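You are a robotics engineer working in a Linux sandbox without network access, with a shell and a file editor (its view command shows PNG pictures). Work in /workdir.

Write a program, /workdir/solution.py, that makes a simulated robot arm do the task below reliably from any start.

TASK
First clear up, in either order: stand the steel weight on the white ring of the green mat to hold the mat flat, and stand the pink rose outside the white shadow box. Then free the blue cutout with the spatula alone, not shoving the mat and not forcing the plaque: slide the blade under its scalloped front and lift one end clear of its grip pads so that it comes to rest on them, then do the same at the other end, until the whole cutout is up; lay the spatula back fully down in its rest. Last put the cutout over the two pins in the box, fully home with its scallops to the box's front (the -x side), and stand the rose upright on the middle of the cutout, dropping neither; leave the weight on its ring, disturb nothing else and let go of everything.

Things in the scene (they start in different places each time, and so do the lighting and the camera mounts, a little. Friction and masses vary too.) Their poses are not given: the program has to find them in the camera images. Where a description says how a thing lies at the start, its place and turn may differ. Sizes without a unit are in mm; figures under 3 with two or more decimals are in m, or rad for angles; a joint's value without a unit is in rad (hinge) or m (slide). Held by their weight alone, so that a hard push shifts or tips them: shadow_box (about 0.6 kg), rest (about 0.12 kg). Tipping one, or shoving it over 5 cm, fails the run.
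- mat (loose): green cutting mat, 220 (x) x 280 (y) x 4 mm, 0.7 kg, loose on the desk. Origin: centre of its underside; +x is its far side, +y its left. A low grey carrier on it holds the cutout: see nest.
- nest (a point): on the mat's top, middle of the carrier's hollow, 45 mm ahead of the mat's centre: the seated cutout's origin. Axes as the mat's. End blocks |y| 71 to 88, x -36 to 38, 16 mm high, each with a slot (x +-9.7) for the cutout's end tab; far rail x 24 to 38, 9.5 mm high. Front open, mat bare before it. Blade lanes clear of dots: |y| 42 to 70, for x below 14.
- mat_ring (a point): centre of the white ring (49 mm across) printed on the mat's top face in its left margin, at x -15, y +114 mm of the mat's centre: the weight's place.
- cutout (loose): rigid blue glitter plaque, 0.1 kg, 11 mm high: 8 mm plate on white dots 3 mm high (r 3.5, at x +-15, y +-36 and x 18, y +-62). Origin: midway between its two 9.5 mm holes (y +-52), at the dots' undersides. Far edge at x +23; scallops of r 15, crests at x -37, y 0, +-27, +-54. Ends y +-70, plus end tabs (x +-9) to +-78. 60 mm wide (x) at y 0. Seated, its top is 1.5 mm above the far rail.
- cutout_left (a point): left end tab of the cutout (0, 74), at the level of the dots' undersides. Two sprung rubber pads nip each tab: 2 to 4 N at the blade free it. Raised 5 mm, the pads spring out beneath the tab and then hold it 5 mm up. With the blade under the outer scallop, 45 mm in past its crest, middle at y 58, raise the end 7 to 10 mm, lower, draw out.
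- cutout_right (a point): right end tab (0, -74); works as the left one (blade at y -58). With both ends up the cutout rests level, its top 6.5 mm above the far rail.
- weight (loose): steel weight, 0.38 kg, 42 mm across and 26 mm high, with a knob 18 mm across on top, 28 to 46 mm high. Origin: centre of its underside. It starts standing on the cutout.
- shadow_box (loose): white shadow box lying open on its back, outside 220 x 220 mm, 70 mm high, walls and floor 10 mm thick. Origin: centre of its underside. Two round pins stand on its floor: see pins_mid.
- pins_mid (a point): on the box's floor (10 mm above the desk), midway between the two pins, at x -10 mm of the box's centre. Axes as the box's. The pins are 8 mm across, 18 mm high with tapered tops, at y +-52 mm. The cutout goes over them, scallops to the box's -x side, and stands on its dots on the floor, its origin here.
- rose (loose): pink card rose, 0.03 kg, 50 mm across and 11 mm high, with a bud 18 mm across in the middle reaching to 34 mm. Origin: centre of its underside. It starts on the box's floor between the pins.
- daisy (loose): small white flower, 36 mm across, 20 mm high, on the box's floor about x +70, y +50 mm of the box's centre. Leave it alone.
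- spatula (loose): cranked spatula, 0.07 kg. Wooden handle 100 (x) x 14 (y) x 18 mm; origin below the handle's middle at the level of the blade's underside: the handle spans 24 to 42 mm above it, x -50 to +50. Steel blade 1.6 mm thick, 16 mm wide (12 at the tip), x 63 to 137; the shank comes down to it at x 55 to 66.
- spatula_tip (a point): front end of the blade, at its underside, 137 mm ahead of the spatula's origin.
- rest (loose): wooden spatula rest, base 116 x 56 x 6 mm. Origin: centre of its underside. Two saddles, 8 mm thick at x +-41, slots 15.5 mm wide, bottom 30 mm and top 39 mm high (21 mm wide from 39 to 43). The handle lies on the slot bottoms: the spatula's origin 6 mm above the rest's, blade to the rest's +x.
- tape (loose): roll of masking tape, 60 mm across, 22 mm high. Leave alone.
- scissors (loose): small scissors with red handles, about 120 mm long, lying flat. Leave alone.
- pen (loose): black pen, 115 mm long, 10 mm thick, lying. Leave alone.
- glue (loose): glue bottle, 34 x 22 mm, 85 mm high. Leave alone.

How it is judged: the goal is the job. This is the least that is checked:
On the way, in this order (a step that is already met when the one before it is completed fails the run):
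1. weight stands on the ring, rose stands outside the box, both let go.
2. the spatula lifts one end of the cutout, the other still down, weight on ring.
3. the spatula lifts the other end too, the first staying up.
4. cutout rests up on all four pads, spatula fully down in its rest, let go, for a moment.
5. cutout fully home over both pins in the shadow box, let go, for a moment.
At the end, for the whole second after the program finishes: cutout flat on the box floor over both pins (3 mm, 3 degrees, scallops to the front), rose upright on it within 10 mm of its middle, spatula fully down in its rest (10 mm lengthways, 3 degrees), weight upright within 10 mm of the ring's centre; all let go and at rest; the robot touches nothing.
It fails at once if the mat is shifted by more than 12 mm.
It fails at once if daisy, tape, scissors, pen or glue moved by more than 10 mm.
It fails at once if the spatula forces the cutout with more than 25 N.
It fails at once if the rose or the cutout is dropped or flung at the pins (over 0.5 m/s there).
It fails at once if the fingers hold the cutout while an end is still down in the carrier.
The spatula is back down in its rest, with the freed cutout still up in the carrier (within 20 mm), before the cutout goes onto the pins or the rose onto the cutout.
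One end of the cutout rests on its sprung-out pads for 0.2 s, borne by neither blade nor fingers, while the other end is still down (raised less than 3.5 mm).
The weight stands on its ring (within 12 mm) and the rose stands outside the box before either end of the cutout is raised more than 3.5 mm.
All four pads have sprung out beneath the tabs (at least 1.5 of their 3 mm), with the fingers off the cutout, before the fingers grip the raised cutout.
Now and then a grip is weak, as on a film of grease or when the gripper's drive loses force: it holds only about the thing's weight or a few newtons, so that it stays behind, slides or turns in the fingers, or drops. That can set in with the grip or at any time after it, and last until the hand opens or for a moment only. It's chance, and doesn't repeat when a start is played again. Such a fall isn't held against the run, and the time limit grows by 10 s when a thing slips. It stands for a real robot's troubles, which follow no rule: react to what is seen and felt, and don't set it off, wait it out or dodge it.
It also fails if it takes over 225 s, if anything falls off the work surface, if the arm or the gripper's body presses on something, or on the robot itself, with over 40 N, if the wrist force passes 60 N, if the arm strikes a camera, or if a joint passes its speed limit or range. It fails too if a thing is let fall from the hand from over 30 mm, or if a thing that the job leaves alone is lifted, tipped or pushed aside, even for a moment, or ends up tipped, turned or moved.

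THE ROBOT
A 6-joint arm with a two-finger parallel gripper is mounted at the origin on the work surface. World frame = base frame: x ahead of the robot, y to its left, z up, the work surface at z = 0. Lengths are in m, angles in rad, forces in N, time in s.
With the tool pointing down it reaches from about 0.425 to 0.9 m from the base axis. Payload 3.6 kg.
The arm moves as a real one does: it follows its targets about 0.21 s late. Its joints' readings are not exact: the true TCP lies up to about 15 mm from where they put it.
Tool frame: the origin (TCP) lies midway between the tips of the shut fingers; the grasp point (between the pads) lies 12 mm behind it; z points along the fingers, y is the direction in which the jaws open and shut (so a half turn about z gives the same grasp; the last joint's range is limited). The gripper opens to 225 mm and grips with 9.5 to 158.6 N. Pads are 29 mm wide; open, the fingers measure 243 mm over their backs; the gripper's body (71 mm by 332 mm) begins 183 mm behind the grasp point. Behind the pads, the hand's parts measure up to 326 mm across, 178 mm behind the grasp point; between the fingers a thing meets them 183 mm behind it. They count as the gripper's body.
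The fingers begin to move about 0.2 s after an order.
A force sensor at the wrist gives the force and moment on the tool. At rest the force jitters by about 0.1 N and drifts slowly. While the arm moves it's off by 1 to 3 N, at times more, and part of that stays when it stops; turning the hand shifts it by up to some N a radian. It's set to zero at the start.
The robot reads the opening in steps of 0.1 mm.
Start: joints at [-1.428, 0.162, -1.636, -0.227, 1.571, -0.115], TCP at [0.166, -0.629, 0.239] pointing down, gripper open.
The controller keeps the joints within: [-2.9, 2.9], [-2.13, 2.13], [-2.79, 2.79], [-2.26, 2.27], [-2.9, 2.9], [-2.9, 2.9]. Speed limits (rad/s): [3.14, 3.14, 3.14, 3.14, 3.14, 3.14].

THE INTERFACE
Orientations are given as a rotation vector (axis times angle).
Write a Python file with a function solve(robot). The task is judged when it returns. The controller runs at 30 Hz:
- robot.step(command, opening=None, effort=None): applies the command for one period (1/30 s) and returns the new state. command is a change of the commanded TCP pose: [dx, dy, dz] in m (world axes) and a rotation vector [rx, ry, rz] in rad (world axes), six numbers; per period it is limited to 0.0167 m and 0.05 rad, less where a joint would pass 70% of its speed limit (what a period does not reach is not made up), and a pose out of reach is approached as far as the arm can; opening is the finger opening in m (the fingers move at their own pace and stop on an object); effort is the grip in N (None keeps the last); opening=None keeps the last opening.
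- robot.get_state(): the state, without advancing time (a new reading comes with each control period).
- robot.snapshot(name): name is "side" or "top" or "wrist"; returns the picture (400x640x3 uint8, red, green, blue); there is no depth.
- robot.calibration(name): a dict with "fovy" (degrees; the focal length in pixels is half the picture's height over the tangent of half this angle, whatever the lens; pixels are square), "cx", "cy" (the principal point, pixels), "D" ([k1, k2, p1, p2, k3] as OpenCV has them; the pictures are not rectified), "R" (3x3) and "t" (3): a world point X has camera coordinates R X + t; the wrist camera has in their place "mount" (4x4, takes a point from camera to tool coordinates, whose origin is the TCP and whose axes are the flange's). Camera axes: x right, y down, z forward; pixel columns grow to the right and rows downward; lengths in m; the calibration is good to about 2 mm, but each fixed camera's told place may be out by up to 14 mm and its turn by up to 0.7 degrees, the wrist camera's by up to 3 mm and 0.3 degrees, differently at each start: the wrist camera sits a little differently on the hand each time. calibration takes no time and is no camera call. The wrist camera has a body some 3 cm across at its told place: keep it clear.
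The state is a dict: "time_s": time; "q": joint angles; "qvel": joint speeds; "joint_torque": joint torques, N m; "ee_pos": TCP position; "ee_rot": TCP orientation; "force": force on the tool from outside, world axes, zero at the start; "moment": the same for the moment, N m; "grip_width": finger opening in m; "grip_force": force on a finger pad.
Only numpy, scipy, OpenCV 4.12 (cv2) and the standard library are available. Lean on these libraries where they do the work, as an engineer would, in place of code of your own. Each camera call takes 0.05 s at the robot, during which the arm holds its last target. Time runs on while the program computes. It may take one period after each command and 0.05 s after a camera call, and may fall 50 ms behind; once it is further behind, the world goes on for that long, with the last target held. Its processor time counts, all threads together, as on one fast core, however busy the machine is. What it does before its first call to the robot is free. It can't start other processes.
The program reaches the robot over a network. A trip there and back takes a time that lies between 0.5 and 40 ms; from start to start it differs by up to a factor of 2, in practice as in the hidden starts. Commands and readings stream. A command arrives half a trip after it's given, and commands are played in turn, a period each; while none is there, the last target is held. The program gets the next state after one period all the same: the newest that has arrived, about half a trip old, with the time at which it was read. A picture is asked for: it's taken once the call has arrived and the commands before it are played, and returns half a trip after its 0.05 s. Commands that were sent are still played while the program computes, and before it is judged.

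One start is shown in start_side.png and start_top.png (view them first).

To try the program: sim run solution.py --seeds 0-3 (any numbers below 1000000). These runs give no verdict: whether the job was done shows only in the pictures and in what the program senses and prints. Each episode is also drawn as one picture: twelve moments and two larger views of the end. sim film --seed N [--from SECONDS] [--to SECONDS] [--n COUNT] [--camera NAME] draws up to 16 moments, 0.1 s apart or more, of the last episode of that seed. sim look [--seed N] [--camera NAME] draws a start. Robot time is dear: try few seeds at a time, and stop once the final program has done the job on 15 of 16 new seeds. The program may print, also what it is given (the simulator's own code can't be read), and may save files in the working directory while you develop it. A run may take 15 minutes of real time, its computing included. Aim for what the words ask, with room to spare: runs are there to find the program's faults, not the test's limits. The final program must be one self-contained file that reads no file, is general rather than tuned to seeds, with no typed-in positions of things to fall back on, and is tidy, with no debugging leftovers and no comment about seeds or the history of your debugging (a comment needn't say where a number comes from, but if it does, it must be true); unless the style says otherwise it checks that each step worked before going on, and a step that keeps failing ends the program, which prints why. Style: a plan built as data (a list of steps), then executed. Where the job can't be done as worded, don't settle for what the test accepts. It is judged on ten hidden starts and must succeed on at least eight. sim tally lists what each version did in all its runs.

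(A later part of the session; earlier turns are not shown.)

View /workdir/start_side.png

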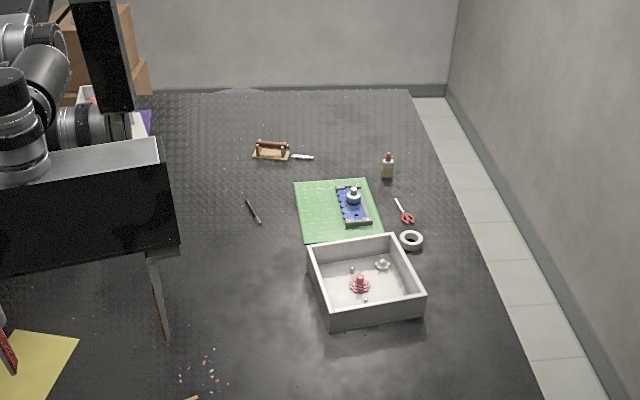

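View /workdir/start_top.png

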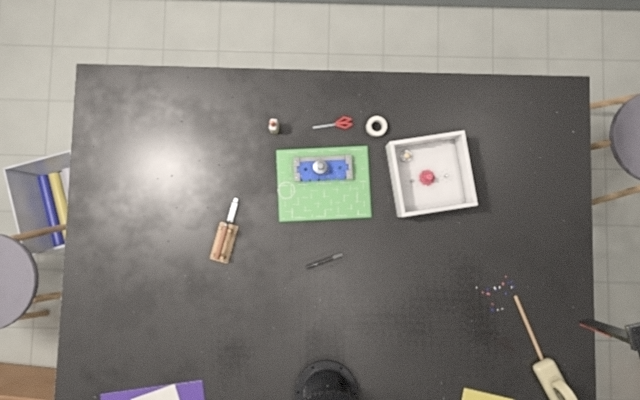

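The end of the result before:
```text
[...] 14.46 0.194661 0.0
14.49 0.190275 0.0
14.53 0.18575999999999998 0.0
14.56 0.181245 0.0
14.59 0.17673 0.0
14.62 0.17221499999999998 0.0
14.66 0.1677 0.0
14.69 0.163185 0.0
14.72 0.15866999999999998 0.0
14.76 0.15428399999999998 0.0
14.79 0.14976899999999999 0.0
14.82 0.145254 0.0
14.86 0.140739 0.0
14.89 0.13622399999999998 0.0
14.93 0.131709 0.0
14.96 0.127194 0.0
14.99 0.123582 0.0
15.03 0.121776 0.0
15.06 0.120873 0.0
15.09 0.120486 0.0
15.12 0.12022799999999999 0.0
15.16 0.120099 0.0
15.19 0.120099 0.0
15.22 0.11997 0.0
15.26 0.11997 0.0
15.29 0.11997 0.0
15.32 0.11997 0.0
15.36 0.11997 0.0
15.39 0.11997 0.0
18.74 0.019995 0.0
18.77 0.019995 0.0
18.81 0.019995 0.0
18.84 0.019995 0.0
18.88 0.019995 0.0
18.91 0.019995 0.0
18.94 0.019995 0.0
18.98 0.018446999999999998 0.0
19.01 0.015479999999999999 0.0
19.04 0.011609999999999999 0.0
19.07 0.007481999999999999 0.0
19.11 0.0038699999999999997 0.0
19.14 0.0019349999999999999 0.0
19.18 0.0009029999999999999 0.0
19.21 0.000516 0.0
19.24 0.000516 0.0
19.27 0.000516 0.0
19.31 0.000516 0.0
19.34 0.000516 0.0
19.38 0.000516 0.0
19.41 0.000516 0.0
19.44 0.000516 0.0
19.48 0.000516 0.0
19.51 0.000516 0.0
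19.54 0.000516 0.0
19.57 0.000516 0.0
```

```bash
cd /workdir; cat > vis.py <<'E'
import numpy as np, cv2
from scipy.ndimage import map_coordinates
from scipy.optimize import least_squares
from scipy.spatial.transform import Rotation as Rot
MM=1e-3
def pose(p=(0,0,0),r=(0,0,0)):
    T=np.eye(4);T[:3,:3]=cv2.Rodrigues(np.array(r,float))[0];T[:3,3]=p;return T
def tf(T,P): return np.asarray(P)@T[:3,:3].T+T[:3,3]
inv=np.linalg.inv
def fk(q):
    T=pose((0,0,.2799),(0,0,q[0]))@pose(r=(0,q[1],0))@pose((0,0,.4294),(0,-q[2],0))@pose((0,0,.34454),(0,q[3],0))@pose((0,.07479,.2409),(0,0,q[4]-np.pi/2))@pose(r=(0,np.pi/2,0))@pose((0,0,.38778),(0,0,q[5]+np.pi))
    return T
class View:
    def __init__(s,im,c,T):
        s.im=im;s.T=T;s.f=200/np.tan(np.radians(c['fovy'])/2);s.c=np.array([c['cx'],c['cy']]);s.D=c['D']
        s.K=np.array([[s.f,0,c['cx']],[0,s.f,c['cy']],[0,0,1]])
        r,g,b=cv2.split(im.astype(np.float32))
        s.ch=dict(grey=.3*r+.59*g+.11*b,green=g-(r+b)/2,blue=b-(r+g)/2,red=r-g)
    def project(s,P):
        X=(P-s.T[:3,3])@s.T[:3,:3];n=X[:,:2]/X[:,2:];return n*(1+s.D[0]*(n*n).sum(1,keepdims=True))*s.f+s.c
def seg(a,b,n,step=3):
    a=np.array(a,float);b=np.array(b,float);k=max(2,int(np.linalg.norm(b-a)/step))
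    P=a+(b-a)*((np.arange(k)+.5)/k)[:,None];return np.c_[P*MM,np.tile(n,(k,1))]
def rect(x0,x1,y0,y1,z,step=3,m=3):
    return np.vstack([seg((x0,y0+m,z),(x0,y1-m,z),(-1,0,0),step),seg((x1,y0+m,z),(x1,y1-m,z),(1,0,0),step),seg((x0+m,y0,z),(x1-m,y0,z),(0,-1,0),step),seg((x0+m,y1,z),(x1-m,y1,z),(0,1,0),step)])
def handmask(v,Ttool,w):
    m=np.zeros((400,640),np.uint8);m[270:]=1
    for s in(-1,1):
        P=[(x,s*(w/2+y),z) for z,hx,t in((.002,.017,.012),(-.18,.02,.025)) for x in(-hx,hx) for y in(-.004,t)]
        cv2.fillConvexPoly(m,cv2.convexHull(v.project(tf(Ttool,P)).round().astype(np.int32)),1)
    return cv2.dilate(m,np.ones((7,7),np.uint8))
def edges(v,T,M,ch,r,mask,thr=6):
    u=v.project(tf(T,M[:,:3]));t=np.cross(M[:,3:],[0,0,1]);d=v.project(tf(T,M[:,:3]+t*1e-3))-u
    n=np.c_[-d[:,1],d[:,0]];n/=np.linalg.norm(n,axis=1)[:,None];n*=np.sign((n*(v.project(tf(T,M[:,:3]+M[:,3:]*1e-3))-u)).sum(1))[:,None]
    s=np.arange(-r-1,r+1.01,.25);Q=u[:,None]+s[None,:,None]*n[:,None]
    I=map_coordinates(cv2.GaussianBlur(v.ch[ch],(0,0),.7),[Q[...,1],Q[...,0]],order=3,mode='nearest')
    G=I[:,:-4]-I[:,4:];k=G[:,1:-1].argmax(1)+1;i=np.arange(len(u));a,b,c=G[i,k-1],G[i,k],G[i,k+1]
    off=s[k+2]+.25*np.clip(.5*(a-c)/(a-2*b+c-1e-9),-1,1)
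    ok=(b>thr)&(map_coordinates(mask,[u[:,1],u[:,0]],order=0,cval=1)==0)
    return M[ok,:3],(u+off[:,None]*n)[ok],n[ok]
def fit(v,T,M,sched,mask):
    for ch,r in sched:
        P,u,n=edges(v,T,M,ch,r,mask)
        f=lambda x:np.r_[((v.project(tf(T@pose(x[:3],x[3:]),P))-u)*n).sum(1),x[3:5]*(100 if r>4 else 1)]
        o=least_squares(f,np.zeros(6),loss='cauchy',f_scale=r/6,x_scale=[1e-3]*3+[1e-2]*3);T=T@pose(o.x[:3],o.x[3:])
    return T,(P,u,n),np.median(abs(o.fun))
E
cat > b1.py <<'E'
from vis import *
import pickle,glob
np.set_printoptions(precision=2,suppress=True,linewidth=200)
MAT=rect(-110,110,-140,140,4);BOX=rect(-110,110,-110,110,70)
out=[]
for f,init in zip(sorted(glob.glob('d/p1_*')),[dict(mat=(.6418,.1322,.247),box=(.394,.425,0)),dict(mat=(.68,.0147,.07),box=(.54,-.406,0))]):
    c,shots,log=pickle.load(open(f,'rb'));W=c['wrist'];obs=[]
    for t,cam,im,s in shots:
        k='mat' if t[:3] in('mat','pre','tou') else 'box' if t[:3]=='box' else None
        if not k: continue
        Tt=pose(s['ee_pos'],s['ee_rot']);assert abs(Tt-fk(s['q'])).max()<1e-4,(Tt,fk(s['q']))
        v=View(im,W,Tt@W['mount']);x,y,a=init[k]
        T,o,res=fit(v,pose((x,y,0),(0,0,a)),MAT if k=='mat' else BOX,[('green',25),('green',8),('grey',2),('grey',2)] if k=='mat' else [('grey',25),('grey',12),('grey',5),('grey',2),('grey',2)],handmask(v,Tt,s['grip_width']))
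        print(t,T[:3,3]*1000,Rot.from_matrix(T[:3,:3]).as_euler('xyz',degrees=True),len(o[0]),round(res,3),s['ee_pos'][2]*1000)
        if t!='touch':obs.append((k,s,v,o,t))
        else: st=s
    def res(x,pr=False):
        r=[]
        for k,s,v,(P,u,n),t in obs:
            v.T=fk(s['q']+np.r_[0,x[:4],0])@W['mount']@pose(x[4:7],x[7:10]);y=x[10:13] if k=='mat' else x[13:16]
            e=((v.project(tf(pose((y[0],y[1],0),(0,0,y[2])),P))-u)*n).sum(1)+x[16];r.append(e)
            if pr: print(t,round(np.median(abs(e)),3),end='; ')
        return np.concatenate(r+[x[:4]/.01,x[4:7]/.003,x[7:10]/.005])
    o=least_squares(res,np.r_[np.zeros(10),init['mat'],init['box'],0],loss='soft_l1',f_scale=.3,x_scale='jac');x=o.x;res(x,1)
    print('\ndq',np.degrees(x[:4]),'mount',x[4:7]*1000,np.degrees(x[7:10]),x[10:16]*1000,'bias',x[16],'touch z',fk(st['q']+np.r_[0,x[:4],0])[:3,2:].T*1000)
    out.append(x)
pickle.dump(out,open('d/b1.pk','wb'))
E
python3 b1.py
```

```text
mat15 [638.48 113.69  -7.02] [ 0.47  1.03 14.3 ] 324 0.06 150.4957014348756
mat07 [639.91 112.6   -5.83] [ 1.76  0.89 14.38] 192 0.057 70.6417404853797
mat07b [639.98 112.45  -5.64] [ 1.9   0.96 14.39] 192 0.057 70.60834465182563
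mat_o0.12 [640.16 111.63  -5.15] [ 2.9   0.88 14.45] 177 0.071 70.49304989431633
mat_o0.06 [640.13 111.67  -5.21] [ 2.85  0.89 14.42] 210 0.075 70.49875976396802
mat_o0.02 [640.04 112.16  -5.46] [ 2.26  0.92 14.39] 218 0.074 70.52877781633566
mat_o0 [640.03 112.21  -5.5 ] [ 2.2   0.91 14.39] 218 0.063 70.51897370191115
pretouch [640.28 113.95  -6.72] [ 0.21  1.04 14.3 ] 288 0.085 30.521937402961356
touch [640.74 113.82  -6.35] [ 0.3   0.99 14.38] 233 0.071 -1.5239685488197385
mat90 [639.45 107.98  -5.03] [ 0.22  0.41 14.27] 174 0.109 70.53983892726403
mat-90 [645.6  113.56  -5.87] [ 0.25  1.12 14.29] 185 0.11 70.53582734967087
box15 [394.23 404.6   -5.08] [-1.25  0.82 -1.02] 229 0.069 150.45438216716397
box10 [394.56 405.64  -4.65] [-0.08  0.91 -0.96] 188 0.066 100.5338782838177
box06 [394.74 405.79  -4.69] [-0.19  1.05 -0.96] 181 0.06 65.55247516535114
box90 [398.12 400.26  -2.67] [-0.82 -8.74 -0.97] 161 0.062 65.27000334682523
mat15 0.121; mat07 0.08; mat07b 0.065; mat_o0.12 0.077; mat_o0.06 0.087; mat_o0.02 0.083; mat_o0 0.077; pretouch 0.099; mat90 0.18; mat-90 0.142; box15 0.1; box10 0.083; box06 0.07; box90 0.14; 
dq [-0.71 -0.21 -0.58  0.09] mount [ 2.6  -1.64  2.97] [0.13 0.14 0.16] [648.05 112.21 247.47 400.59 406.2  -19.65] bias -0.2643506165927592 touch z [[  21.02    3.41 -999.77]
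 [ 586.77  132.87    6.73]]
box15 [ 519.77 -410.65   -5.35] [-0.01  0.63  2.85] 200 0.066 150.61125363674057
box10 [ 520.05 -410.9    -5.52] [-0.16  0.66  2.85] 175 0.063 100.51568688525569
box06 [ 520.23 -411.2    -5.52] [-0.38  0.69  2.84] 171 0.058 65.55649424910223
box90 [ 522.92 -408.75   -5.72] [0.85 0.45 2.91] 179 0.063 65.40523909322077
mat15 [652.5   29.05  35.46] [-25.25   0.93   3.96] 228 0.088 150.49918620536158
mat07 [653.14  31.84  24.05] [-23.7    0.94   3.93] 160 0.072 70.64776616615329
mat07b [653.19  30.39  19.62] [-21.89   0.96   3.96] 162 0.078 70.56506977186035
mat_o0.12 [653.19  28.74  15.23] [-19.76   1.43   3.82] 160 0.066 70.5130035179185
mat_o0.06 [652.98  34.23  32.24] [-26.64   1.1    3.87] 191 0.074 70.50168637399808
mat_o0.02 [653.02  33.16  28.59] [-25.33   1.03   3.92] 197 0.078 70.51490873609588
mat_o0 [653.04  32.92  27.72] [-25.02   1.05   3.91] 197 0.072 70.52648206326359
pretouch [654.78  12.45  -7.21] [-0.4   0.92  3.98] 233 0.067 30.51607928793363
touch [683.99  13.74  -7.28] [0.3  0.89 3.99] 158 0.076 -1.557256974516443
mat90 [656.77   9.18  -6.05] [0.55 0.42 4.06] 207 0.074 70.53792949730617
mat-90 [656.51  14.24  -5.35] [-0.08  0.23  4.16] 201 0.067 70.50689624124973
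box15 0.148; box10 0.129; box06 0.159; box90 0.167; mat15 0.099; mat07 0.075; mat07b 0.089; mat_o0.12 0.077; mat_o0.06 0.107; mat_o0.02 0.098; mat_o0 0.107; pretouch 0.121; mat90 0.122; mat-90 0.105; 
dq [-0.25  0.03 -0.45 -0.25] mount [ 1.51 -0.51 -1.67] [ 0.24 -0.2   0.08] [ 661.67    9.33   69.1   525.1  -416.01   48.42] bias -0.03628497867044978 touch z [[  14.56   -5.42 -999.88]
 [ 624.73   12.32    3.29]]
```

```bash
cd /workdir; for s in $(seq 7 26); do sim look --seed $s --camera top; done | awk '{print $2}' > l.txt; python3 -c "
import cv2,numpy as np
I=[cv2.imread(f.strip())[60:340,120:540] for f in open('l.txt')]
cv2.imwrite('m.png',np.vstack([np.hstack(I[i:i+4]) for i in range(0,20,4)]))"; sim tally
```

View /workdir/m.png

```text
version 1, p0.py: 2 runs, on seeds 0-1; peak wrist force 0 N, highest fall 0 mm, largest shift of a thing to be left alone 0 mm
version 2, p1.py: 2 runs, on seeds 1-2; peak wrist force 48 N, highest fall 0 mm, largest shift of a thing to be left alone 0 mm
The program as it stands hasn't run.
```

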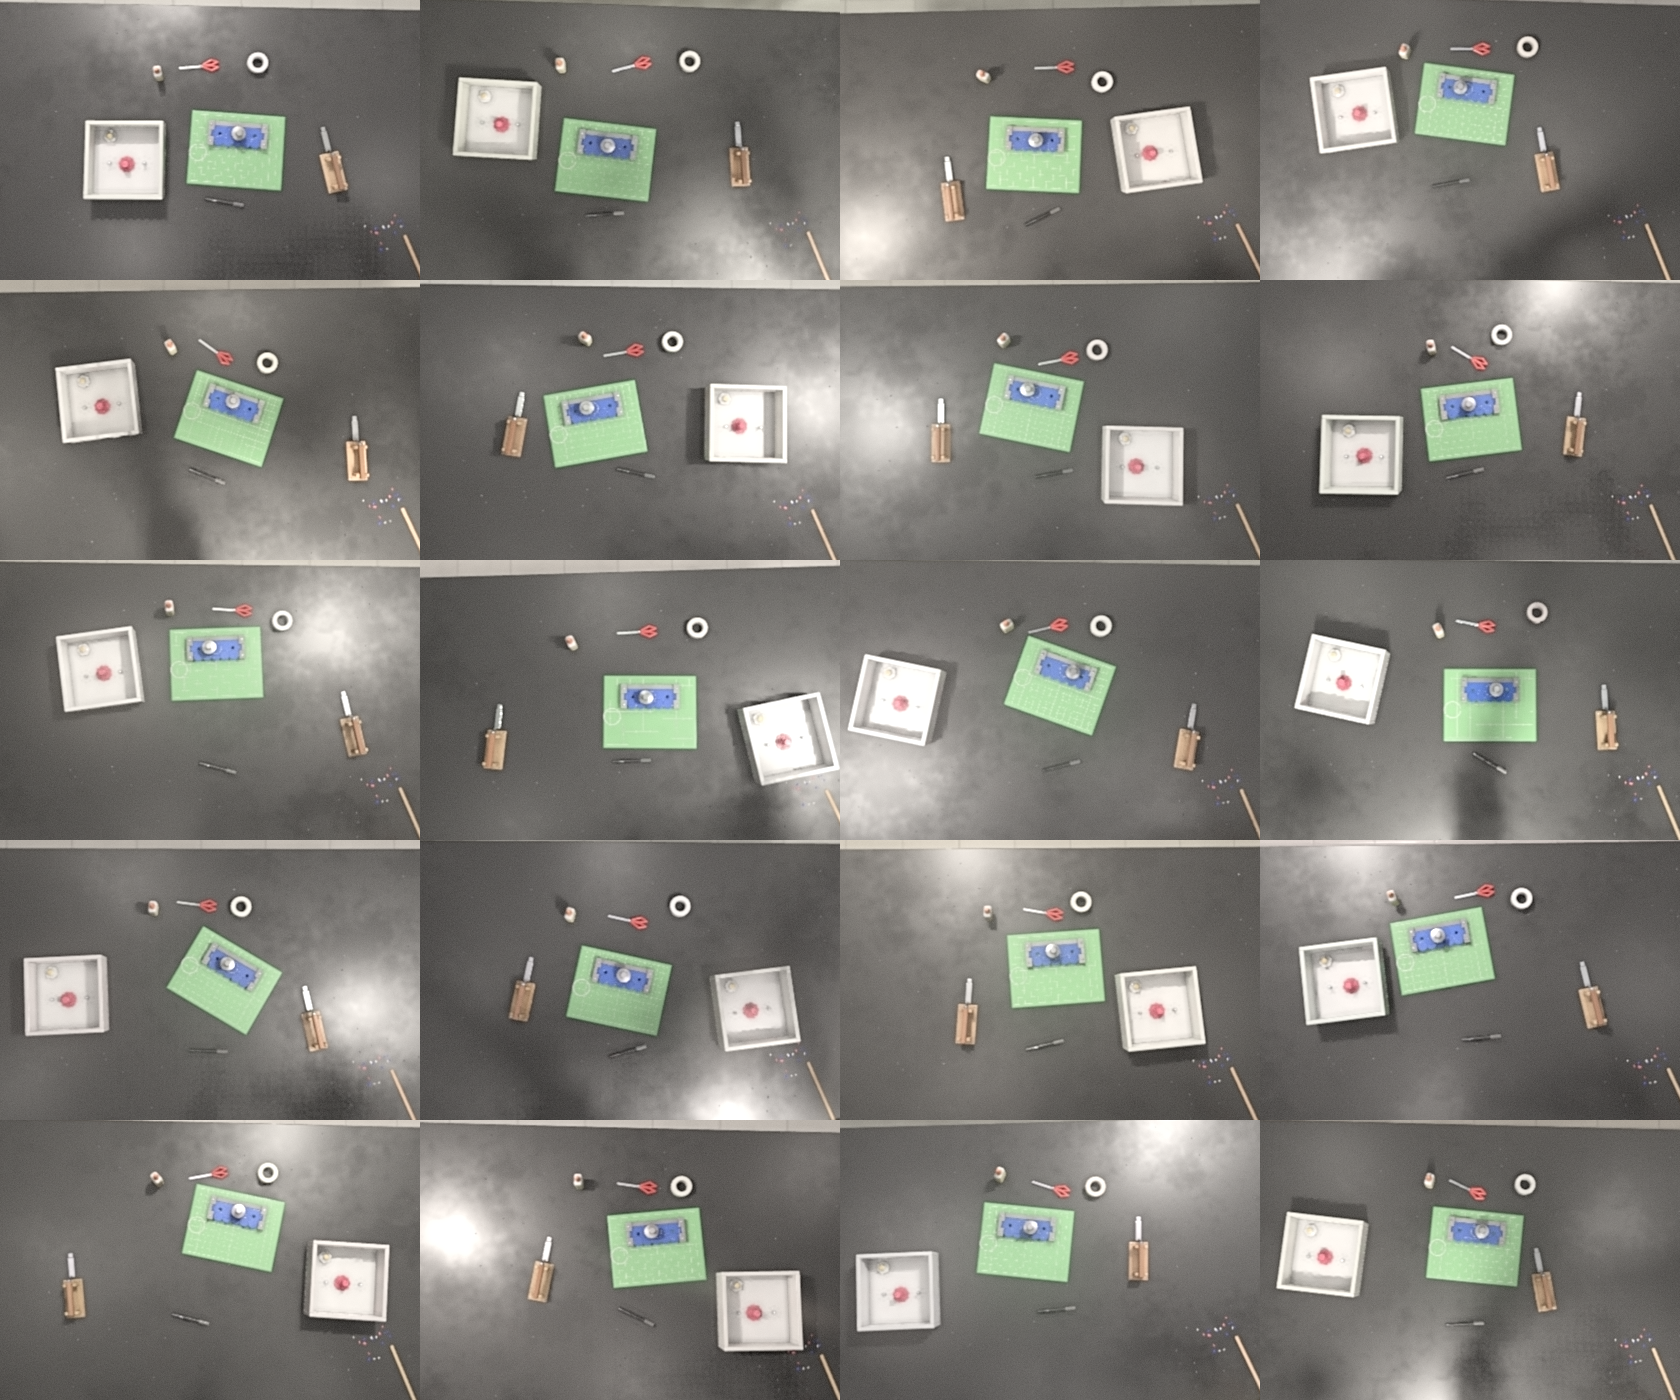

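```bash
cd /workdir; mkdir -p src; cat > src/a.py <<'E'
"""Free a cutout from its carrier with a spatula and mount it in a shadow box.

The top camera finds things roughly; the wrist camera fits their outlines
exactly, once the arm's joint offsets and the camera's mount have been worked
out from a few views of the mat and the box. The job itself is PLAN, at the end.
Lengths are in m and angles in rad; shapes are drawn in mm.
"""
from collections import namedtuple

import cv2
import numpy as np
from numpy.linalg import inv, norm
from scipy.ndimage import map_coordinates
from scipy.optimize import least_squares
from scipy.spatial.transform import Rotation

MM = 1e-3
DEG = np.pi / 180
RATE = 30


class Fault(Exception):
    """A step did not work; the message says why."""


# ---------------------------------------------------------------- geometry

def pose(position=(0, 0, 0), rotvec=(0, 0, 0)):
    T = np.eye(4)
    T[:3, :3] = cv2.Rodrigues(np.array(rotvec, float))[0]
    T[:3, 3] = position
    return T


def at(x=0, y=0, z=0, yaw=0):
    """A pose from a shift in mm and a turn about z."""
    return pose((x * MM, y * MM, z * MM), (0, 0, yaw))


def apply(T, points):
    return np.asarray(points) @ T[:3, :3].T + T[:3, 3]


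def rotvec_of(T):
    return Rotation.from_matrix(T[:3, :3]).as_rotvec()


def yaw_of(T):
    return np.arctan2(T[1, 0], T[0, 0])


def level(T, z, yaw=None):
    """The level pose at height z above or below T."""
    return pose((T[0, 3], T[1, 3], z), (0, 0, yaw_of(T) if yaw is None else yaw))


def apart(A, B):
    """Horizontal distance between two poses."""
    return norm(A[:2, 3] - B[:2, 3])


DOWN = pose(rotvec=(np.pi, 0, 0))


def forward_kinematics(q):
    return (pose((0, 0, 0.2799), (0, 0, q[0])) @ pose(rotvec=(0, q[1], 0))
            @ pose((0, 0, 0.4294), (0, -q[2], 0)) @ pose((0, 0, 0.34454), (0, q[3], 0))
            @ pose((0, 0.07479, 0.2409), (0, 0, q[4] - np.pi / 2))
            @ pose(rotvec=(0, np.pi / 2, 0)) @ pose((0, 0, 0.38778), (0, 0, q[5] + np.pi)))


# ------------------------------------------------------------------ shapes

# Each channel is higher on the shapes that use it than on what lies around them.
CHANNELS = {
    "bright": lambda r, g, b: 0.3 * r + 0.59 * g + 0.11 * b,
    "green": lambda r, g, b: g - np.maximum(r, b),
    "blue": lambda r, g, b: b - np.maximum(r, g),
    "red": lambda r, g, b: r - g,
    "pink": lambda r, g, b: np.clip(np.minimum(r - g, 6 * (b - g)), 0, None),
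    "wood": lambda r, g, b: np.clip(np.minimum(r - b, 3 * np.minimum(r - g, g - b)), 0, None),
    "grey": lambda r, g, b: -np.ptp([r, g, b], axis=0),
    "white": lambda r, g, b: np.min([r, g, b], axis=0) - np.ptp([r, g, b], axis=0),
}


class Prism:
    """An upright prism: an anticlockwise outline between two heights."""

    def __init__(self, outline, bottom, top, channel, fine_channel=None, spacing=2):
        self.outline = np.array(outline, float) * MM
        self.bottom, self.top = bottom * MM, top * MM
        self.channel, self.fine_channel = channel, fine_channel or channel
        closed = np.vstack([self.outline, self.outline[:1]])
        run = np.r_[0, np.cumsum(norm(np.diff(closed, axis=0), axis=1))]
        stations = np.arange(0, run[-1], spacing * MM)
        behind, here, ahead = (
            np.column_stack([np.interp((stations + d) % run[-1], run, c) for c in closed.T])
            for d in (-2 * MM, 0, 2 * MM))
        chord = norm(ahead - behind, axis=1, keepdims=True)
        smooth = chord[:, 0] > 3.9 * MM
        self.points = here[smooth]
        self.normals = ((ahead - behind) / chord)[smooth] @ np.array([[0, -1, 0], [1, 0, 0]])

    def corners(self):
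        return np.array([(*p, z) for p in self.outline for z in (self.bottom, self.top)])


def rectangle(x0, x1, half_width):
    return [(x0, -half_width), (x1, -half_width), (x1, half_width), (x0, half_width)]


def circle(radius):
    return [(radius * np.cos(a), radius * np.sin(a)) for a in np.arange(0, 360, 10) * DEG]


def cutout_outline():
    y = np.arange(68, -68.1, -0.5)
    scallops = np.c_[-22 - np.sqrt(15 ** 2 - (y - 27 * np.clip(np.round(y / 27), -2, 2)) ** 2), y]
    right = [(-22, -70), (-9, -70), (-9, -78), (9, -78), (9, -70), (23, -70)]
    return [*right, *((x, -y) for x, y in reversed(right)), *scallops]


Thing = namedtuple("Thing", "name prisms round")
MAT = Thing("mat", (Prism(rectangle(-110, 110, 140), 0, 4, "green", "bright", 4),), False)
BOX = Thing("box", (Prism(rectangle(-110, 110, 110), 60, 70, "white", "bright", 4),), False)
REST = Thing("rest", (Prism(rectangle(-58, 58, 28), 0, 6, "wood"),), False)
CUTOUT = Thing("cutout", (Prism(cutout_outline(), 3, 11, "blue", spacing=1.5),), False)
WEIGHT = Thing("weight", (Prism(circle(21), 20, 26, "grey"),), True)
ROSE = Thing("rose", (Prism(circle(24), 2, 8, "pink", "red"),), True)
SPATULA = Thing("spatula", (
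    Prism(rectangle(-50, 50, 7), 24, 42, "red"),
    Prism([(63, -8), (122, -8), (122, -6), (137, -6), (137, 6), (122, 6), (122, 8), (63, 8)],
          0, 1.6, "white", spacing=1.5)), False)


# ------------------------------------------------------------------ vision

Edges = namedtuple("Edges", "points pixels normals")
Fit = namedtuple("Fit", "pose share edges")
FLAT = (0, 1, 5)
FREE = (0, 1, 2, 3, 4, 5)


class View:
    """A picture with the pose of the camera that took it."""

    def __init__(self, picture, calibration, camera):
        self.rgb = cv2.split(cv2.GaussianBlur(picture.astype(np.float32), (0, 0), 0.7))
        self.camera = camera
        focal = picture.shape[0] / 2 / np.tan(calibration["fovy"] * DEG / 2)
        self.K = np.array([[focal, 0, calibration["cx"]], [0, focal, calibration["cy"]], [0, 0, 1]])
        self.D = np.array(calibration["D"], float)
        self.hidden = np.zeros(picture.shape[:2], np.uint8)
        self.channels = {}

    def channel(self, name):
        if name not in self.channels:
            self.channels[name] = CHANNELS[name](*self.rgb)
        return self.channels[name]

    def project(self, points):
        seen = apply(inv(self.camera), points)
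        return cv2.projectPoints(seen, np.zeros(3), np.zeros(3), self.K, self.D)[0][:, 0]

    def hide(self, points):
        """Ignore the part of the picture that the hull of these points covers."""
        hull = cv2.convexHull(self.project(points).round().astype(np.int32))
        cv2.fillConvexPoly(self.hidden, hull, 1)
        cv2.polylines(self.hidden, [hull], True, 1, 5)

    def plan(self, image, frame, half, cell):
        """The image laid onto frame's xy plane: 2 half + 1 cells each way, columns along x."""
        plane = (inv(self.camera) @ frame)[:3, [0, 1, 3]]
        grid = np.array([[1 / cell, 0, half], [0, 1 / cell, half], [0, 0, 1]])
        maps = cv2.initUndistortRectifyMap(self.K, self.D, inv(plane), grid,
                                           (2 * half + 1,) * 2, cv2.CV_32FC1)
        return cv2.remap(image, *maps, cv2.INTER_LINEAR, borderMode=cv2.BORDER_REPLICATE)

    def search(self, thing, guess, reach, turn=0, cell=2 * MM):
        """The pose, within reach and turn of guess, where the thing's outline stands out most."""
        size = int(max(norm(p.outline, axis=1).max() for p in thing.prisms) / cell) + 5
        span = int(reach / cell)
        layers = []
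        for prism in thing.prisms:
            frame = guess @ pose((0, 0, prism.top))
            image = self.plan(self.channel(prism.channel), frame, size + span, cell)
            visible = self.plan(self.hidden, frame, size + span, cell) == 0
            slope = gradient(image)
            layers.append(slope * visible[..., None] / (norm(slope, axis=2, keepdims=True) + 8))
        best = (-np.inf, None)
        steps = int(turn / (3 * DEG))
        for yaw in np.arange(-steps, steps + 1) * 3 * DEG:
            score = 0
            for prism, layer in zip(thing.prisms, layers):
                shape = np.zeros((2 * size + 1,) * 2, np.uint8)
                outline = prism.outline @ at(yaw=yaw)[:2, :2].T / cell + size
                cv2.fillPoly(shape, [np.round(16 * outline).astype(np.int32)], 255, shift=4)
                score = score + cv2.matchTemplate(layer, gradient(shape), cv2.TM_CCORR)
            _, top, _, place = cv2.minMaxLoc(score)
            if top > best[0]:
                best = (top, pose((*((np.array(place) - span) * cell), 0), (0, 0, yaw)))
        return guess @ best[1]

    def edges(self, thing, T, reach, fine):
        """Edges within reach pixels of the thing's outline, and how many were looked for."""
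        eye = apply(inv(T), self.camera[:3, 3])
        steps = np.arange(-reach - 1, reach + 1.01, 0.25)
        found, sought = [], 0
        for prism in thing.prisms:
            facing = ((eye[:2] - prism.points) * prism.normals[:, :2]).sum(1) > 0
            points = np.c_[prism.points, np.where(facing, (prism.bottom + prism.top) / 2, prism.top)]
            pixels = self.project(apply(T, points))
            along = self.project(apply(T, points + np.cross((0, 0, MM), prism.normals))) - pixels
            normals = along[:, ::-1] * (-1, 1) / norm(along, axis=1, keepdims=True)
            rays = (pixels[:, None] + steps[:, None] * normals[:, None]).astype(np.float32)
            profile = cv2.remap(self.channel(prism.fine_channel if fine else prism.channel), rays,
                                None, cv2.INTER_LANCZOS4, borderMode=cv2.BORDER_REPLICATE)
            drop = profile[:, :-4] - profile[:, 4:]
            k = drop[:, 1:-1].argmax(1) + 1
            before, peak, after = (drop[np.arange(len(k)), k + d] for d in (-1, 0, 1))
            shift = steps[k + 2] + np.clip((before - after) / (before - 2 * peak + after - 1e-6), -2, 2) / 8
            visible = map_coordinates(self.hidden, pixels.T[::-1], order=0, cval=1) == 0
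            good = visible & (peak > 4)
            found.append((points[good], (pixels + shift[:, None] * normals)[good], normals[good]))
            sought += visible.sum()
        return Edges(*map(np.vstack, zip(*found))), sought

    def misfit(self, edges, T):
        return ((self.project(apply(T, edges.points)) - edges.pixels) * edges.normals).sum(1)

    def fit(self, thing, T, free=FLAT, reaches=(5, 2, 2)):
        """Fit the thing's outline, changing only the listed ones of x, y, z, rx, ry, rz."""
        free = [axis for axis in free if not (thing.round and axis == 5)]
        units = np.diag([MM] * 3 + [DEG] * 3)[free]

        def moved(x):
            return T @ pose(*np.split(x @ units, 2))

        for reach in reaches:
            edges, sought = self.edges(thing, T, reach, fine=reach <= 2)
            if len(edges.points) < 8:
                return Fit(T, 0, edges)
            result = least_squares(lambda x: np.r_[self.misfit(edges, moved(x)), 0.05 * x],
                                   np.zeros(len(free)), loss="cauchy", f_scale=reach / 4,
                                   ftol=1e-4, max_nfev=15)
            T = moved(result.x)
        return Fit(T, (abs(self.misfit(edges, T)) < 1.3).sum() / sought, edges)


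def gradient(image):
    image = cv2.GaussianBlur(image.astype(np.float32), (0, 0), 0.8)
    return cv2.merge([cv2.Sobel(image, -1, 1, 0, scale=1 / 8), cv2.Sobel(image, -1, 0, 1, scale=1 / 8)])


def hide_hand(view, tool, opening):
    """Blank out the fingers, their carriages and the gripper's body in a wrist view."""
    for side in (-1, 1):
        finger = [(x, side * (opening / 2 + y), z) for x in (-0.015, 0.015)
                  for y, z in ((0, 0), (0.009, 0), (0, -0.18), (0.016, -0.18))]
        carriage = [(x, side * (opening / 2 + y), -0.18) for x in (0, 0.028) for y in (0, 0.06)]
        view.hide(apply(tool, finger))
        view.hide(apply(tool, carriage))
    view.hide(apply(tool, [(x, y, -0.195) for x in (-0.035, 0.030) for y in (-0.16, 0.16)]))
E
cat > t1.py <<'E'
exec(open('src/a.py').read())
import pickle,glob,time
cv2.setNumThreads(1)
np.set_printoptions(precision=2,suppress=True,linewidth=200)
def sh(T): return np.r_[T[:3,3]*1000,Rotation.from_matrix(T[:3,:3]).as_euler('xyz',degrees=True)]
X=pickle.load(open('d/b1.pk','rb'));I=[]
for f,x in zip(sorted(glob.glob('d/p1_*')),X):
    c,shots,log=pickle.load(open(f,'rb'));W=c['wrist']
    Tc=np.eye(4);Tc[:3,:3]=c['top']['R'];Tc[:3,3]=c['top']['t']
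    v=View(shots[0][2],c['top'],inv(Tc));G={}
    for th in(MAT,BOX,REST):
        t0=time.process_time();T=v.search(th,at(600),.55,45*DEG,5*MM);F=v.fit(th,T);G[th.name]=F.pose;print(th.name,sh(F.pose),F.share,time.process_time()-t0)
    for t,cam,im,s in shots[2:]:
        if cam!='wrist':continue
        Tt=forward_kinematics(s['q']+np.r_[0,x[:4],0]);v=View(im,W,Tt@W['mount']@pose(x[4:7],x[7:10]));hide_hand(v,Tt,s['grip_width'])
        th=BOX if 'box' in t else REST if 'rest' in t else MAT
        t0=time.process_time();F=v.fit(th,v.search(th,G[th.name],.05,4*DEG));s=f'{t:10} {sh(F.pose)[[0,1,5]]} {F.share:.2f} {time.process_time()-t0:.2f} z {sh(v.fit(th,F.pose,(0,1,2,5)).pose)[2]:.2f}'
        if th is MAT:
            C=v.fit(CUTOUT,F.pose@at(45,0,4),(0,1,2,5));Wt=v.fit(WEIGHT,v.search(WEIGHT,F.pose@at(45,0,15),.06));s+=f' cut {sh(inv(F.pose)@C.pose)[[0,1,2,5]]} {C.share:.2f} w {sh(inv(F.pose)@Wt.pose)[:2]} {Wt.share:.2f}'
        if th is BOX:
            C=v.fit(ROSE,v.search(ROSE,F.pose@at(-10,0,10),.06));s+=f' rose {sh(inv(F.pose)@C.pose)[:2]} {C.share:.2f}'
        if th is REST:
            C=v.fit(SPATULA,F.pose@at(0,0,6));s+=f' spat {sh(inv(F.pose)@C.pose)[[0,1,5]]} {C.share:.2f}'
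        print(s)
        if t in('mat_o0.06','mat07'): im=im[...,::-1].copy();cv2.drawContours(im,cv2.findContours(v.hidden,0,1)[0],-1,(0,255,255));I.append(im)
cv2.imwrite('m.png',np.vstack([np.hstack(I[:2]),np.hstack(I[2:])]))
for f in open('l.txt'):
    v=View(cv2.imread(f.strip())[...,::-1],c['top'],inv(Tc));o=[]
    for th in(MAT,BOX,REST): F=v.fit(th,v.search(th,at(600),.55,45*DEG,5*MM),(0,1,2,5));o+=[sh(F.pose)[[0,1,5]].round(),round(F.share,2)]
    print(*o)
E
OMP_NUM_THREADS=1 python3 t1.py
```

View /workdir/m.png

```text
mat [641.64 131.68   0.     0.     0.    14.29] 1.0 0.21482309900000007
box [392.75 426.36   0.     0.     0.    -0.78] 0.9768518518518519 0.20164330200000002
rest [ 420.57 -301.41    0.      0.      0.     -7.51] 0.9642857142857143 0.14768002200000008
rest15     [ 427.42 -320.03   -6.96] 0.96 0.02 z 0.34 spat [ 1.95  0.24 -0.21] 0.54
rest07     [ 427.2  -319.96   -7.02] 0.90 0.02 z 4.08 spat [ 2.2   0.45 -0.34] 0.66
rest07b    [ 427.3  -319.6    -6.91] 0.88 0.02 z 0.31 spat [ 2.13  0.21 -0.32] 0.65
mat15      [647.82 112.29  14.17] 1.00 0.04 z -2.06 cut [44.7  -0.35  0.7   0.1 ] 0.98 w [ 45.61 -20.47] 1.00
mat07      [647.99 112.1   14.22] 1.00 0.03 z -1.23 cut [44.66 -0.38  1.88 -0.05] 0.97 w [ 45.53 -20.45] 1.00
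mat07b     [648.03 112.08  14.21] 1.00 0.03 z -1.20 cut [44.64 -0.28  1.97  0.05] 0.97 w [ 45.51 -20.5 ] 1.00
mat_o0.12  [647.9  112.36  14.13] 1.00 0.04 z -1.08 cut [44.68 -0.55  2.12  0.24] 0.97 w [ 45.77 -20.67] 0.97
mat_o0.06  [647.81 112.22  14.14] 0.99 0.04 z -1.09 cut [44.83 -0.42  1.89  0.18] 0.98 w [ 45.86 -20.6 ] 1.00
mat_o0.02  [647.77 112.17  14.16] 1.00 0.04 z -1.01 cut [44.85 -0.52  1.88  0.16] 0.98 w [ 46.   -20.64] 1.00
mat_o0     [647.74 112.18  14.16] 1.00 0.04 z -1.04 cut [44.85 -0.57  1.71  0.2 ] 0.97 w [ 45.99 -20.67] 1.00
pretouch   [647.91 112.17  14.18] 1.00 0.04 z -0.74 cut [44.99 -0.42  3.11  0.06] 0.93 w [ 45.15 -20.26] 0.77
touch      [648.04 112.08  14.21] 1.00 0.04 z -0.32 cut [44.96 -0.14  3.92  0.03] 0.94 w [ 45.44 -20.49] 0.67
mat90      [648.48 111.99  14.22] 1.00 0.04 z -0.65 cut [44.93 -0.42  3.06 -0.04] 0.93 w [ 45.45 -20.35] 0.62
mat-90     [648.2  112.35  14.17] 1.00 0.03 z -0.70 cut [45.04  0.29  3.13  0.01] 0.94 w [ 45.22 -21.52] 0.88
box15      [400.51 406.09  -1.15] 1.00 0.04 z -0.99 rose [-10.88  -0.23] 1.00
box10      [400.41 406.16  -1.14] 1.00 0.05 z -0.83 rose [-11.01  -0.68] 1.00
box06      [400.34 406.22  -1.12] 0.99 0.05 z -0.67 rose [-10.8   -0.66] 0.93
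box90      [400.5  406.08  -1.16] 1.00 0.05 z -0.45 rose [-11.16   0.81] 0.87
mat [680.48  14.85   0.     0.     0.     4.1 ] 1.0 0.2176513309999999
box [ 540.04 -418.75    0.      0.      0.      2.9 ] 0.7453703703703703 0.19168914300000006
rest [460.07 394.     0.     0.     0.    -9.11] 0.9880952380952381 0.14817526700000005
box15      [ 524.98 -415.95    2.72] 1.00 0.03 z 0.88 rose [-9.31  7.72] 0.99
box10      [ 525.08 -415.91    2.76] 1.00 0.03 z 0.71 rose [-9.26  7.44] 0.99
box06      [ 525.07 -415.96    2.77] 1.00 0.04 z 0.64 rose [-9.21  7.65] 0.99
box90      [ 525.02 -416.06    2.79] 1.00 0.04 z 0.56 rose [-10.28   7.25] 1.00
mat15      [661.88   9.38   3.92] 1.00 0.04 z -1.33 cut [44.58 -0.18  1.84 -0.1 ] 1.00 w [43.8   6.38] 0.91
mat07      [661.65   9.35   3.93] 1.00 0.04 z -0.64 cut [44.73 -0.02  2.62 -0.11] 1.00 w [43.96  6.77] 0.94
mat07b     [661.65   9.37   3.94] 1.00 0.04 z -0.57 cut [44.81 -0.06  2.68 -0.16] 1.00 w [43.94  6.81] 1.00
mat_o0.12  [661.61   9.31   3.96] 1.00 0.05 z -0.60 cut [45.06 -0.02  2.95 -0.14] 1.00 w [44.27  6.62] 0.94
mat_o0.06  [661.6    9.41   3.95] 1.00 0.05 z -0.60 cut [44.99 -0.2   2.6  -0.08] 1.00 w [44.41  6.47] 0.94
mat_o0.02  [661.61   9.4    3.95] 1.00 0.05 z -0.57 cut [45.05 -0.11  2.88 -0.06] 1.00 w [44.28  6.68] 0.92
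mat_o0     [661.61   9.4    3.95] 1.00 0.05 z -0.56 cut [45.06 -0.17  2.91 -0.07] 1.00 w [44.34  6.63] 0.94
pretouch   [661.69   9.36   3.95] 0.99 0.05 z -0.47 cut [44.81 -0.05  3.46  0.03] 0.99 w [43.39  6.59] 0.88
touch      [661.61   9.37   3.94] 0.99 0.06 z -0.22 cut [45.17  0.12  4.37  0.03] 0.96 w [43.38  6.46] 0.94
mat90      [661.79   9.34   3.98] 1.00 0.05 z 0.00 cut [45.26 -1.17  1.83 -0.03] 1.00 w [43.6  7. ] 1.00
mat-90     [661.81   9.35   3.93] 1.00 0.06 z -0.19 cut [45.14  0.64  2.8  -0.04] 1.00 w [43.87  7.08] 0.85
rest15     [445.17 383.11  -9.12] 0.95 0.03 z 7.40 spat [-2.4   1.2  -0.64] 0.64
rest07     [445.15 383.58  -9.45] 0.87 0.03 z 4.28 spat [-2.53  0.22  0.11] 0.70
rest07b    [445.39 383.26  -9.06] 0.94 0.03 z 2.72 spat [-2.76  0.74 -0.58] 0.72
[539. -86.  -3.] 1.0 [504. 237.   0.] 1.0 [ 477. -362.   14.] 0.97
[508.  64.  -6.] 1.0 [618. 375.  -2.] 0.94 [ 491. -333.    3.] 0.92
[524.  38.  -2.] 1.0 [ 541. -314.    9.] 0.95 [383. 277.   9.] 0.97
[679.   9.  -7.] 1.0 [645. 330.   9.] 1.0 [ 475. -240.   10.] 0.95
[575. -66. -18.] 1.0 [616. 322.   8.] 0.99 [ 453. -429.    2.] 0.83
[556.  96.  11.] 1.0 [ 559. -341.   -1.] 1.0 [513. 333.  -8.] 0.92
[606.  48. -11.] 1.0 [ 440. -263.    1.] 0.66 [495. 315.   2.] 0.95
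[570. -12.   8.] 1.0 [467. 291.   0.] 0.74 [ 523. -317.   -7.] 0.95
[682. -27.   3.] 1.0 [649. 314.   9.] 0.76 [ 465. -433.   12.] 0.92
[533. -70.   0.] 1.0 [ 462. -449.   13.] 1.0 [415. 394.  -5.] 0.94
[612. -37. -19.] 1.0 [558. 434. -10.] 1.0 [ 426. -410.  -10.] 0.83
[554. -69.   1.] 1.0 [620. 369. -11.] 1.0 [ 483. -412.    2.] 0.85
[569. -53. -30.] 1.0 [516. 411.   4.] 1.0 [ 420. -320.   13.] 0.95
[536.  24. -11.] 1.0 [ 488. -375.    8.] 1.0 [501. 309. -10.] 0.98
[604. -25.   5.] 1.0 [ 487. -324.    6.] 1.0 [435. 234.  -3.] 0.98
[654.  77.  11.] 1.0 [555. 355.   8.] 1.0 [ 491. -363.   13.] 0.88
[670. -81. -11.] 1.0 [ 511. -407.   -3.] 1.0 [446. 401.   7.] 0.92
[607. -88.   6.] 1.0 [ 426. -377.    2.] 0.99 [500. 256. -10.] 0.96
[625.  66.  -5.] 1.0 [470. 442.   3.] 1.0 [ 567. -269.   -1.] 0.96
[611. -24.  -5.] 1.0 [575. 424.  -6.] 1.0 [ 475. -230.   10.] 0.95
```

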